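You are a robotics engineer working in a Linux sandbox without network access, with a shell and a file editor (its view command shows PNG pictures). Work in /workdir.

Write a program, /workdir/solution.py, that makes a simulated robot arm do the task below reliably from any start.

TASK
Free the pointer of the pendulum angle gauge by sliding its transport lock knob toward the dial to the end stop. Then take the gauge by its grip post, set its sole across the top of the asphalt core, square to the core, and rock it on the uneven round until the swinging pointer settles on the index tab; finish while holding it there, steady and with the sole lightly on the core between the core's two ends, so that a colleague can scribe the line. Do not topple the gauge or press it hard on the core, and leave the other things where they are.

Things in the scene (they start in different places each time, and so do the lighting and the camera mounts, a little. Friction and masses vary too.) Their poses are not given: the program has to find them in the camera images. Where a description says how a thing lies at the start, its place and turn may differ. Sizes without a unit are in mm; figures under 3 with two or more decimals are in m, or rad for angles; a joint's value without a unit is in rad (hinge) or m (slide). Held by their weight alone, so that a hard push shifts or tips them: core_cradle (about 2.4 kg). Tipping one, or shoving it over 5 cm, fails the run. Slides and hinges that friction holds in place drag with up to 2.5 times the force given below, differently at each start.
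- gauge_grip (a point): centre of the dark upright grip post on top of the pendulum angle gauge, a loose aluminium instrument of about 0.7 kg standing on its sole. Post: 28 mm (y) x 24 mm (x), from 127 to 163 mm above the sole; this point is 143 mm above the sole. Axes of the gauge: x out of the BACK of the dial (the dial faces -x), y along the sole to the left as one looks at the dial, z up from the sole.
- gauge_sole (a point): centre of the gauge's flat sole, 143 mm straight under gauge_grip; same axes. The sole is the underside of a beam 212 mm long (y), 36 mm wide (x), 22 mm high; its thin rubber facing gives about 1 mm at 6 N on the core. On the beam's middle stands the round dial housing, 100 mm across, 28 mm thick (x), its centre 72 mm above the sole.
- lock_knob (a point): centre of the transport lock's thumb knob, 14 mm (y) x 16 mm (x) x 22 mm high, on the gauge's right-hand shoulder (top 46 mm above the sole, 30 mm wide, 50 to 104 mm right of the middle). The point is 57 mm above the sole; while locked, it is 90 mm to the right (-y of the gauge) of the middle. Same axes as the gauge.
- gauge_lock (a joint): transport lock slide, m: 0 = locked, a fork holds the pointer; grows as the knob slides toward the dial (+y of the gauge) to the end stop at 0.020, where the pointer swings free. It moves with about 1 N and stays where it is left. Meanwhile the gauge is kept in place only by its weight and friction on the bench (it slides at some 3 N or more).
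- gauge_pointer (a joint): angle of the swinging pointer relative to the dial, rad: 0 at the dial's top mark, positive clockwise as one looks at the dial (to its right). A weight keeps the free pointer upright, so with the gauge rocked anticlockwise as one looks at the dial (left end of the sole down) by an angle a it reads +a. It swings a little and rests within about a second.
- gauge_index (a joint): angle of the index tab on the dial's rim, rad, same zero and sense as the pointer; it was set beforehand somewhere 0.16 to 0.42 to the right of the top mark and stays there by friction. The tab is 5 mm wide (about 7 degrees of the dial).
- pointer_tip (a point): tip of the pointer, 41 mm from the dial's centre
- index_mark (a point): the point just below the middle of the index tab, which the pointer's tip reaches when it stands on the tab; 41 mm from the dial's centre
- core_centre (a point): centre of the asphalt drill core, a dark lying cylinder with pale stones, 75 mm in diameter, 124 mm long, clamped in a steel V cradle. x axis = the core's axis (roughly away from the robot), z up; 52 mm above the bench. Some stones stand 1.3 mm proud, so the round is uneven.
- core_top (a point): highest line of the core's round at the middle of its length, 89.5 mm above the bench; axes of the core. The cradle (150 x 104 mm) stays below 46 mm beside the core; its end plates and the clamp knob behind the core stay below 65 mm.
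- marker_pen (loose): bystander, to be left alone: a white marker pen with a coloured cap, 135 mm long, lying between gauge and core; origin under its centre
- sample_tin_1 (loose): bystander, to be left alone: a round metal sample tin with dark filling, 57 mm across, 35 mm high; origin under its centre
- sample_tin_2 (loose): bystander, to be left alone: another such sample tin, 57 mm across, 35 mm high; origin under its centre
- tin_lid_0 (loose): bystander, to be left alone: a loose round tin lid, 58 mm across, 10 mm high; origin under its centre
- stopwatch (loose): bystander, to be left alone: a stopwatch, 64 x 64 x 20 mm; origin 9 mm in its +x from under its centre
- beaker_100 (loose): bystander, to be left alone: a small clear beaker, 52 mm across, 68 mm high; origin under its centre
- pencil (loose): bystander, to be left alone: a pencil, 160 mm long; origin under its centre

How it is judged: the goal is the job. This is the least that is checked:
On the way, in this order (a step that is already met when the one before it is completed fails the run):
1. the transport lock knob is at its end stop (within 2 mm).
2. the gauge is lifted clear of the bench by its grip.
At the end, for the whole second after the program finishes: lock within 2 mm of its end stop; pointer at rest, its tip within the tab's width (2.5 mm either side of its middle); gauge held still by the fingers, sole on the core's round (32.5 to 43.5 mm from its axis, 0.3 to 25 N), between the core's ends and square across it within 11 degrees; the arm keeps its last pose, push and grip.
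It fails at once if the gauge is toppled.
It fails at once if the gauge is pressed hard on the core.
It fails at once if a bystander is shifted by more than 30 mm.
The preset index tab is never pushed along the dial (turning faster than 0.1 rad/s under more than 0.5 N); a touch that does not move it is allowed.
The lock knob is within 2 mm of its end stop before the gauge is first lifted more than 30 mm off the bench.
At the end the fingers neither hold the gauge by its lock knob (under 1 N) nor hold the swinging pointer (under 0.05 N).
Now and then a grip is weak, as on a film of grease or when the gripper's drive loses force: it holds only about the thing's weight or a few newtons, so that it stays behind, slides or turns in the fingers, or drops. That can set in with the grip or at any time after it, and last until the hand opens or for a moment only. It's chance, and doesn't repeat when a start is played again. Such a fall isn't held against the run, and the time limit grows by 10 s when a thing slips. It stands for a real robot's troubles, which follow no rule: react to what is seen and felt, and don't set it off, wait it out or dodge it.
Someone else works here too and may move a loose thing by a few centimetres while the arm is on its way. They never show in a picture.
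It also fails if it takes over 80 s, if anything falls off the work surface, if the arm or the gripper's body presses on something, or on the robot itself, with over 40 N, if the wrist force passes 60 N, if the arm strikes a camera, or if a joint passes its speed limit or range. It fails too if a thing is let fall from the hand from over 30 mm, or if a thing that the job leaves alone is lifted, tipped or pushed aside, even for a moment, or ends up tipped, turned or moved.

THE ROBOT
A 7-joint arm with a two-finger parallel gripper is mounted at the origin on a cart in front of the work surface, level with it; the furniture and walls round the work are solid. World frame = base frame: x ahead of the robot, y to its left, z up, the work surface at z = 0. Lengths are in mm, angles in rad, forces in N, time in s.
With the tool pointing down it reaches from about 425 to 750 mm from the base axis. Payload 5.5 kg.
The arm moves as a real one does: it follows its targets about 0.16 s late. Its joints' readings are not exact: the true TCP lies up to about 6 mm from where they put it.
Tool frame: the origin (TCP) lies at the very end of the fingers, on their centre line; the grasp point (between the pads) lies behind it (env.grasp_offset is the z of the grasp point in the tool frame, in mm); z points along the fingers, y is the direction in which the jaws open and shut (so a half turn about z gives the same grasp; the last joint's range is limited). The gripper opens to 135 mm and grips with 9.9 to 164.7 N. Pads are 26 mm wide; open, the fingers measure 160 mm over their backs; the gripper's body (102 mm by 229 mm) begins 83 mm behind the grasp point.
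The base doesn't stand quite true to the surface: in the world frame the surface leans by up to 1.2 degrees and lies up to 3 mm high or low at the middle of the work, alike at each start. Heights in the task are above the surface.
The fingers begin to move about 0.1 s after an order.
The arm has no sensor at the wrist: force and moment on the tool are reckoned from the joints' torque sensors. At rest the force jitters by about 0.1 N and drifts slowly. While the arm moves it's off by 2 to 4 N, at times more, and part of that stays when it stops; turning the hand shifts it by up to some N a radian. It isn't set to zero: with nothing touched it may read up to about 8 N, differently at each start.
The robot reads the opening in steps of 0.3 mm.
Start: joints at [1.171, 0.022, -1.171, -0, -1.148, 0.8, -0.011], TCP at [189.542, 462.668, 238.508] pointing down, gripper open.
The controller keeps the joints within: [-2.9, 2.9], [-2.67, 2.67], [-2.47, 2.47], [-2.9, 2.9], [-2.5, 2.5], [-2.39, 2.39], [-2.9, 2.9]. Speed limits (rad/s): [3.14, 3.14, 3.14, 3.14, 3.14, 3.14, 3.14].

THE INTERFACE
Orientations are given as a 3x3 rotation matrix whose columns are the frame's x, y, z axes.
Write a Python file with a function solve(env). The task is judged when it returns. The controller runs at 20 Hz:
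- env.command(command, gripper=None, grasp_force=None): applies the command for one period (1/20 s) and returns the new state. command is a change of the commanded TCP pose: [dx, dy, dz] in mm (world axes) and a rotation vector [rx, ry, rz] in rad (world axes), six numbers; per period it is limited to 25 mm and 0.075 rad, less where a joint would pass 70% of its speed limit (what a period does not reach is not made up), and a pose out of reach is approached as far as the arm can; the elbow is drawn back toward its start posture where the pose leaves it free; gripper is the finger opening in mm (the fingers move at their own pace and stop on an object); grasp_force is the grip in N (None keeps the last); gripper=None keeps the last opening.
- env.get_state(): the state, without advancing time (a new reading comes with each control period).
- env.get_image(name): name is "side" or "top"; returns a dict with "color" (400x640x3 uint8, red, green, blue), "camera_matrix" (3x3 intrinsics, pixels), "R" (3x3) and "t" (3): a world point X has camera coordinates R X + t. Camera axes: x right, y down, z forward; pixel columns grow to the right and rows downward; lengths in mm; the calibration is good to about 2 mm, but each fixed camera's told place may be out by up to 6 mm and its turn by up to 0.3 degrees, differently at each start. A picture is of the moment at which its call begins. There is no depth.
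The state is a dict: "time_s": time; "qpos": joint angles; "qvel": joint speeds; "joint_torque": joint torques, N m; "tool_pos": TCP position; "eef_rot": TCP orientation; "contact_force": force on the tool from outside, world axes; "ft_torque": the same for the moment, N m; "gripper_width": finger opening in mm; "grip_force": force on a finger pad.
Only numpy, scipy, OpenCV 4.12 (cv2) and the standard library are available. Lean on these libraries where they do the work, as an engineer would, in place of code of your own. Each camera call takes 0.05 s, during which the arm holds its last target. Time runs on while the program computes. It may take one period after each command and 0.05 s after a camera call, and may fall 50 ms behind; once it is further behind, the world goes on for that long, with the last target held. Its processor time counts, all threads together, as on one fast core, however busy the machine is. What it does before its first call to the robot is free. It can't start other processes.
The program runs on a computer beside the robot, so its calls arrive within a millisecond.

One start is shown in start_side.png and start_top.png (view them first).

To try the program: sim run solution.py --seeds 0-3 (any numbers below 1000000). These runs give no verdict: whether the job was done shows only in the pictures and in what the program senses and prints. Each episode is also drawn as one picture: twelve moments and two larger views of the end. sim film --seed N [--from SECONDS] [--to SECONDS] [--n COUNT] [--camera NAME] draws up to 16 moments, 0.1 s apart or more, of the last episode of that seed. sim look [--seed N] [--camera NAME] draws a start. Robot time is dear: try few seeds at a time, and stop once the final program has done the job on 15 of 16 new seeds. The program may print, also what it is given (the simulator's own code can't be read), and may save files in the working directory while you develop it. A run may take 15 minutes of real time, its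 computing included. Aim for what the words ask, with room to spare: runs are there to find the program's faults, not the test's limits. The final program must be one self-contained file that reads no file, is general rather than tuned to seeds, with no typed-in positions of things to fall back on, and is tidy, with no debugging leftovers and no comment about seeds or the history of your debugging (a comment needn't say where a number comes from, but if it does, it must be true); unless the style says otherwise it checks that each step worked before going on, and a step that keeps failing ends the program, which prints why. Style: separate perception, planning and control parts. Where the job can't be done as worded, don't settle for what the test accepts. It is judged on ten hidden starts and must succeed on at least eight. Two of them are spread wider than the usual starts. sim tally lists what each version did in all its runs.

View /workdir/start_side.png

View /workdir/start_top.png

```bash
cd /workdir; ls -la; sim --help; nproc; python3 -c "import matplotlib; print(matplotlib.__version__)"
```

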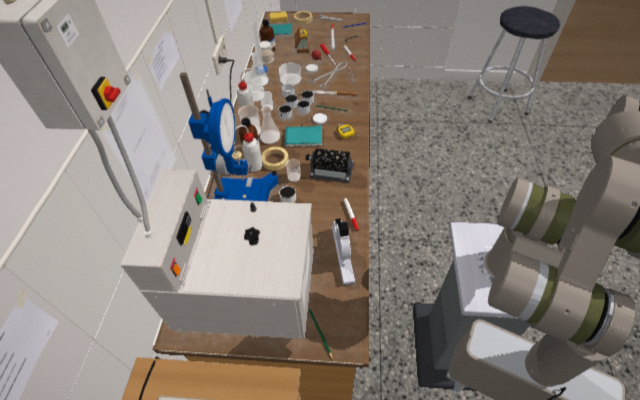

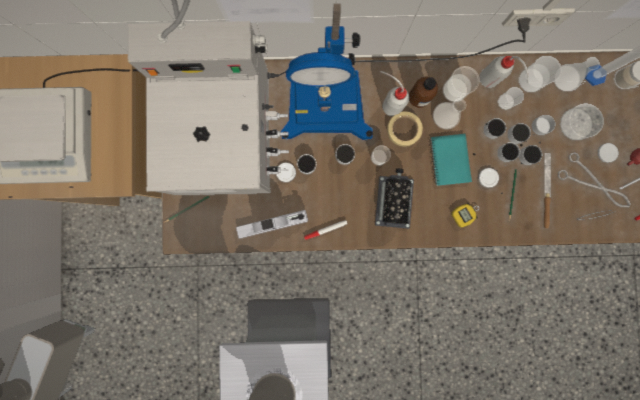

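```text
total 780
drwxr-xr-x  3 agent agent   4096 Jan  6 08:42 .
drwxr-xr-x 23 root  root    4096 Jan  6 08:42 ..
drwxr-xr-x  2 agent agent   4096 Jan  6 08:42 pics
-rw-r--r--  1 agent agent 407610 Jan  1  1970 start_side.png
-rw-r--r--  1 agent agent 375658 Jan  1  1970 start_top.png
usage: sim [-h] {run,look,film,tally} ...

positional arguments:
  {run,look,film,tally}

options:
  -h, --help            show this help message and exit
4
Traceback (most recent call last):
  File "<string>", line 1, in <module>
    import matplotlib; print(matplotlib.__version__)
    ^^^^^^^^^^^^^^^^^
ModuleNotFoundError: No module named 'matplotlib'
```

```bash
cd /workdir; for c in run look film tally; do sim $c --help; done; ls pics; python3 -c "
import cv2
a=cv2.imread('start_top.png');b=cv2.imread('start_side.png')
print(a.shape)
cv2.imwrite('z1.png',cv2.resize(a[150:270,220:440],None,fx=6,fy=6,interpolation=cv2.INTER_CUBIC))
cv2.imwrite('z2.png',cv2.resize(b[130:300,280:400],None,fx=6,fy=6,interpolation=cv2.INTER_CUBIC))"
```

View /workdir/z1.png

View /workdir/z2.png

```text
usage: sim run [-h] [--seeds SEEDS] [--film] program

positional arguments:
  program

options:
  -h, --help     show this help message and exit
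  --seeds SEEDS
  --film
usage: sim look [-h] [--seed SEED] [--camera CAMERA]

options:
  -h, --help       show this help message and exit
  --seed SEED
  --camera CAMERA
usage: sim film [-h] [--seed SEED] [--from START] [--to STOP] [--n N]
                [--camera CAMERA]

options:
  -h, --help       show this help message and exit
  --seed SEED
  --from START
  --to STOP
  --n N
  --camera CAMERA
usage: sim tally [-h] [program]

positional arguments:
  program

options:
  -h, --help  show this help message and exit
(400, 640, 3)
```

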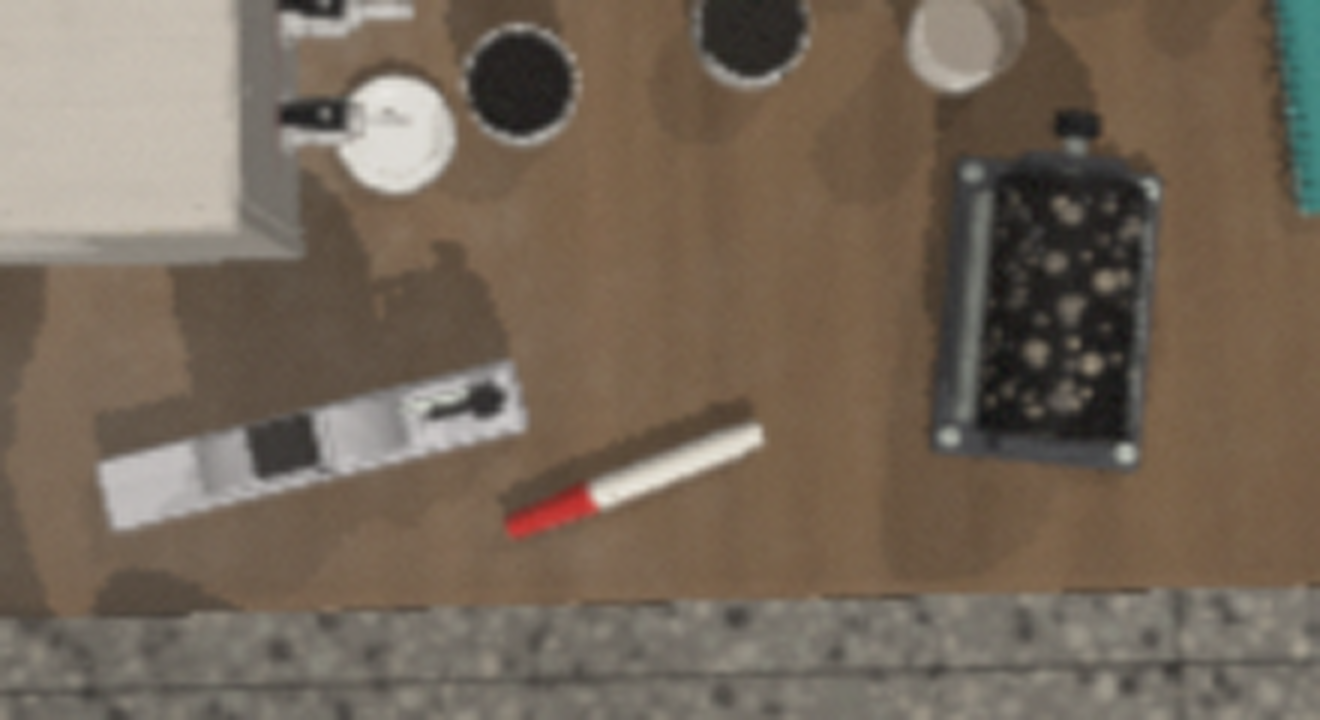

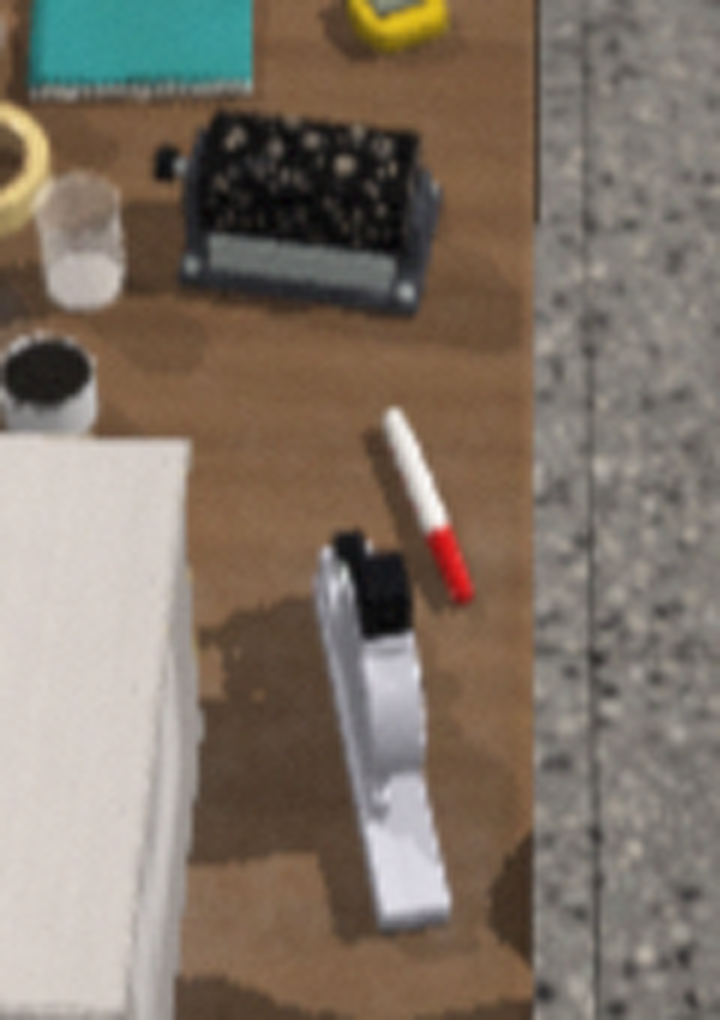

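```bash
cd /workdir; mkdir -p data; cat > probe.py <<'E'
import numpy as np, pickle, os, time
def solve(env):
    d={n:env.get_image(n) for n in ('side','top')}
    d['s']=env.get_state()
    k=len([f for f in os.listdir('data') if f.startswith('start')])
    pickle.dump(d,open('data/start_%d_%d.pkl'%(k,os.getpid()),'wb'))
    np.set_printoptions(precision=3,suppress=True)
    for n in ('side','top'):
        c=d[n];print(n,c['camera_matrix'].ravel(),c['R'].ravel(),-c['R'].T@c['t'])
    print(d['s'],env.grasp_offset,[a for a in dir(env) if a[0]!='_'])
E
time sim run probe.py --seeds 0-1; ls data pics; sim look --seed 2; sim look --seed 3 --camera top
```

```text
seed 0: ran (1.4 s)
  peaks (forces smoothed over 0.04 s; joint_speed as a share of its limit): {'wrist_N': 0.03, 'joint_speed': 0.0}
  printed:
    side [412.172   0.    323.451   0.    412.172 197.951   0.      0.      1.   ] [-0.993 -0.122  0.003 -0.094  0.755 -0.649  0.077 -0.644 -0.761] [ 470.407  682.491 1116.18 ]
    top [475.622   0.    321.18    0.    475.622 193.621   0.      0.      1.   ] [ 0.003 -1.     0.008 -0.999 -0.003 -0.041  0.041 -0.008 -0.999] [ 538.957 -131.942 1421.207]
    {'time_s': 0.1, 'qpos': array([ 1.171,  0.023, -1.172,  0.   , -1.148,  0.8  , -0.011]), 'qvel': array([ 0.   ,  0.001, -0.002,  0.002,  0.001, -0.   ,  0.001]), 'joint_torque': array([  0.122, -42.024,  48.915,  -2.197,   4.884,   1.205,   0.192]), 'tool_pos': array([189.366, 462.36 , 237.965]), 'eef_rot': array([[-0.379, -0.925, -0.001],
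           [-0.925,  0.379, -0.001],
           [ 0.001,  0.   , -1.   ]]), 'contact_force': array([ 2.394,  2.593, -4.326]), 'ft_torque': array([ 0.587, -0.248,  0.177]), 'grip_force': 0.0, 'gripper_width': 135.072} -11.5 ['Unreachable', 'command', 'get_image', 'get_state', 'grasp_offset']
seed 1: ran (1.4 s)
  peaks (forces smoothed over 0.04 s; joint_speed as a share of its limit): {'wrist_N': 0.03, 'joint_speed': 0.0}
  printed:
    side [412.172   0.    323.451   0.    412.172 197.951   0.      0.      1.   ] [-0.995 -0.101  0.006 -0.081  0.763 -0.641  0.061 -0.639 -0.767] [ 488.218  687.629 1139.175]
    top [475.622   0.    321.18    0.    475.622 193.621   0.      0.      1.   ] [-0.019 -1.     0.013 -1.     0.019 -0.017  0.016 -0.013 -1.   ] [ 538.689 -142.661 1416.793]
    {'time_s': 0.1, 'qpos': array([ 1.171,  0.023, -1.172,  0.   , -1.148,  0.8  , -0.011]), 'qvel': array([-0.002, -0.001,  0.001,  0.001, -0.002,  0.002,  0.002]), 'joint_torque': array([  0.173, -39.693,  48.84 ,  -1.976,   7.146,  -0.719,   0.189]), 'tool_pos': array([189.366, 462.363, 237.964]), 'eef_rot': array([[-0.379, -0.925, -0.001],
           [-0.925,  0.379, -0.001],
           [ 0.001,  0.   , -1.   ]]), 'contact_force': array([-0.011, -3.957, -1.136]), 'ft_torque': array([-0.017, -0.053,  0.197]), 'grip_force': 0.0, 'gripper_width': 135.072} -11.5 ['Unreachable', 'command', 'get_image', 'get_state', 'grasp_offset']
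2 run
data:
start_0_893.pkl
start_1_894.pkl

pics:
picture: /workdir/pics/look_1.png
picture: /workdir/pics/look_2.png

real	0m7.579s
user	0m0.042s
sys	0m0.004s
```

```bash
cd /workdir; cat > probe.py <<'E'
import numpy as np, pickle, os, time
def solve(env):
    d={n:env.get_image(n) for n in ('side','top')}
    d['s']=env.get_state()
    k=len([f for f in os.listdir('data') if f.startswith('start')])
    pickle.dump(d,open('data/start_%d_%d.pkl'%(k,os.getpid()),'wb'))
E
time sim run probe.py --seeds 2-15 >/dev/null; ls data pics; python3 -c "
import cv2,glob,pickle,numpy as np
fs=sorted(glob.glob('data/start*'),key=lambda f:int(f.split('_')[1]))
ims=[pickle.load(open(f,'rb')) for f in fs]
t=[cv2.resize(d['top']['color'][120:290,190:470,::-1],None,fx=1.7,fy=1.7,interpolation=cv2.INTER_CUBIC) for d in ims]
cv2.imwrite('z1.png',np.vstack([np.hstack(t[i*4:i*4+4]) for i in range(4)]))
t=[cv2.resize(d['side']['color'][110:330,270:410,::-1],None,fx=1.7,fy=1.7,interpolation=cv2.INTER_CUBIC) for d in ims]
cv2.imwrite('z2.png',np.vstack([np.hstack(t[i*8:i*8+8]) for i in range(2)]))
for d in ims: print([(-d[n]['R'].T@d[n]['t']).round() for n in ('side','top')])
"
```

View /workdir/z1.png

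View /workdir/z2.png

View /workdir/pics/look_1.png

```text
data:
start_0_893.pkl
start_10_1015.pkl
start_11_1018.pkl
start_12_1026.pkl
start_13_1029.pkl
start_14_1042.pkl
start_15_1055.pkl
start_1_894.pkl
start_2_953.pkl
start_3_952.pkl
start_4_951.pkl
start_5_954.pkl
start_6_983.pkl
start_7_986.pkl
start_8_999.pkl
start_9_1002.pkl

pics:
look_1.png
look_2.png
[array([ 470.,  682., 1116.]), array([ 539., -132., 1421.])]
[array([ 488.,  688., 1139.]), array([ 539., -143., 1417.])]
[array([ 493.,  683., 1134.]), array([ 525., -150., 1446.])]
[array([ 470.,  680., 1131.]), array([ 540., -150., 1441.])]
[array([ 499.,  677., 1125.]), array([ 516., -144., 1444.])]
[array([ 477.,  689., 1140.]), array([ 541., -144., 1413.])]
[array([ 473.,  678., 1140.]), array([ 523., -163., 1445.])]
[array([ 472.,  663., 1111.]), array([ 540., -134., 1413.])]
[array([ 499.,  691., 1133.]), array([ 514., -138., 1435.])]
[array([ 489.,  663., 1123.]), array([ 513., -149., 1441.])]
[array([ 485.,  703., 1116.]), array([ 528., -148., 1447.])]
[array([ 476.,  680., 1121.]), array([ 516., -146., 1415.])]
[array([ 494.,  671., 1136.]), array([ 520., -152., 1447.])]
[array([ 498.,  665., 1120.]), array([ 539., -158., 1423.])]
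[array([ 503.,  697., 1120.]), array([ 515., -149., 1415.])]
[array([ 503.,  666., 1134.]), array([ 519., -160., 1414.])]

real	0m24.472s
user	0m0.025s
sys	0m0.008s
```

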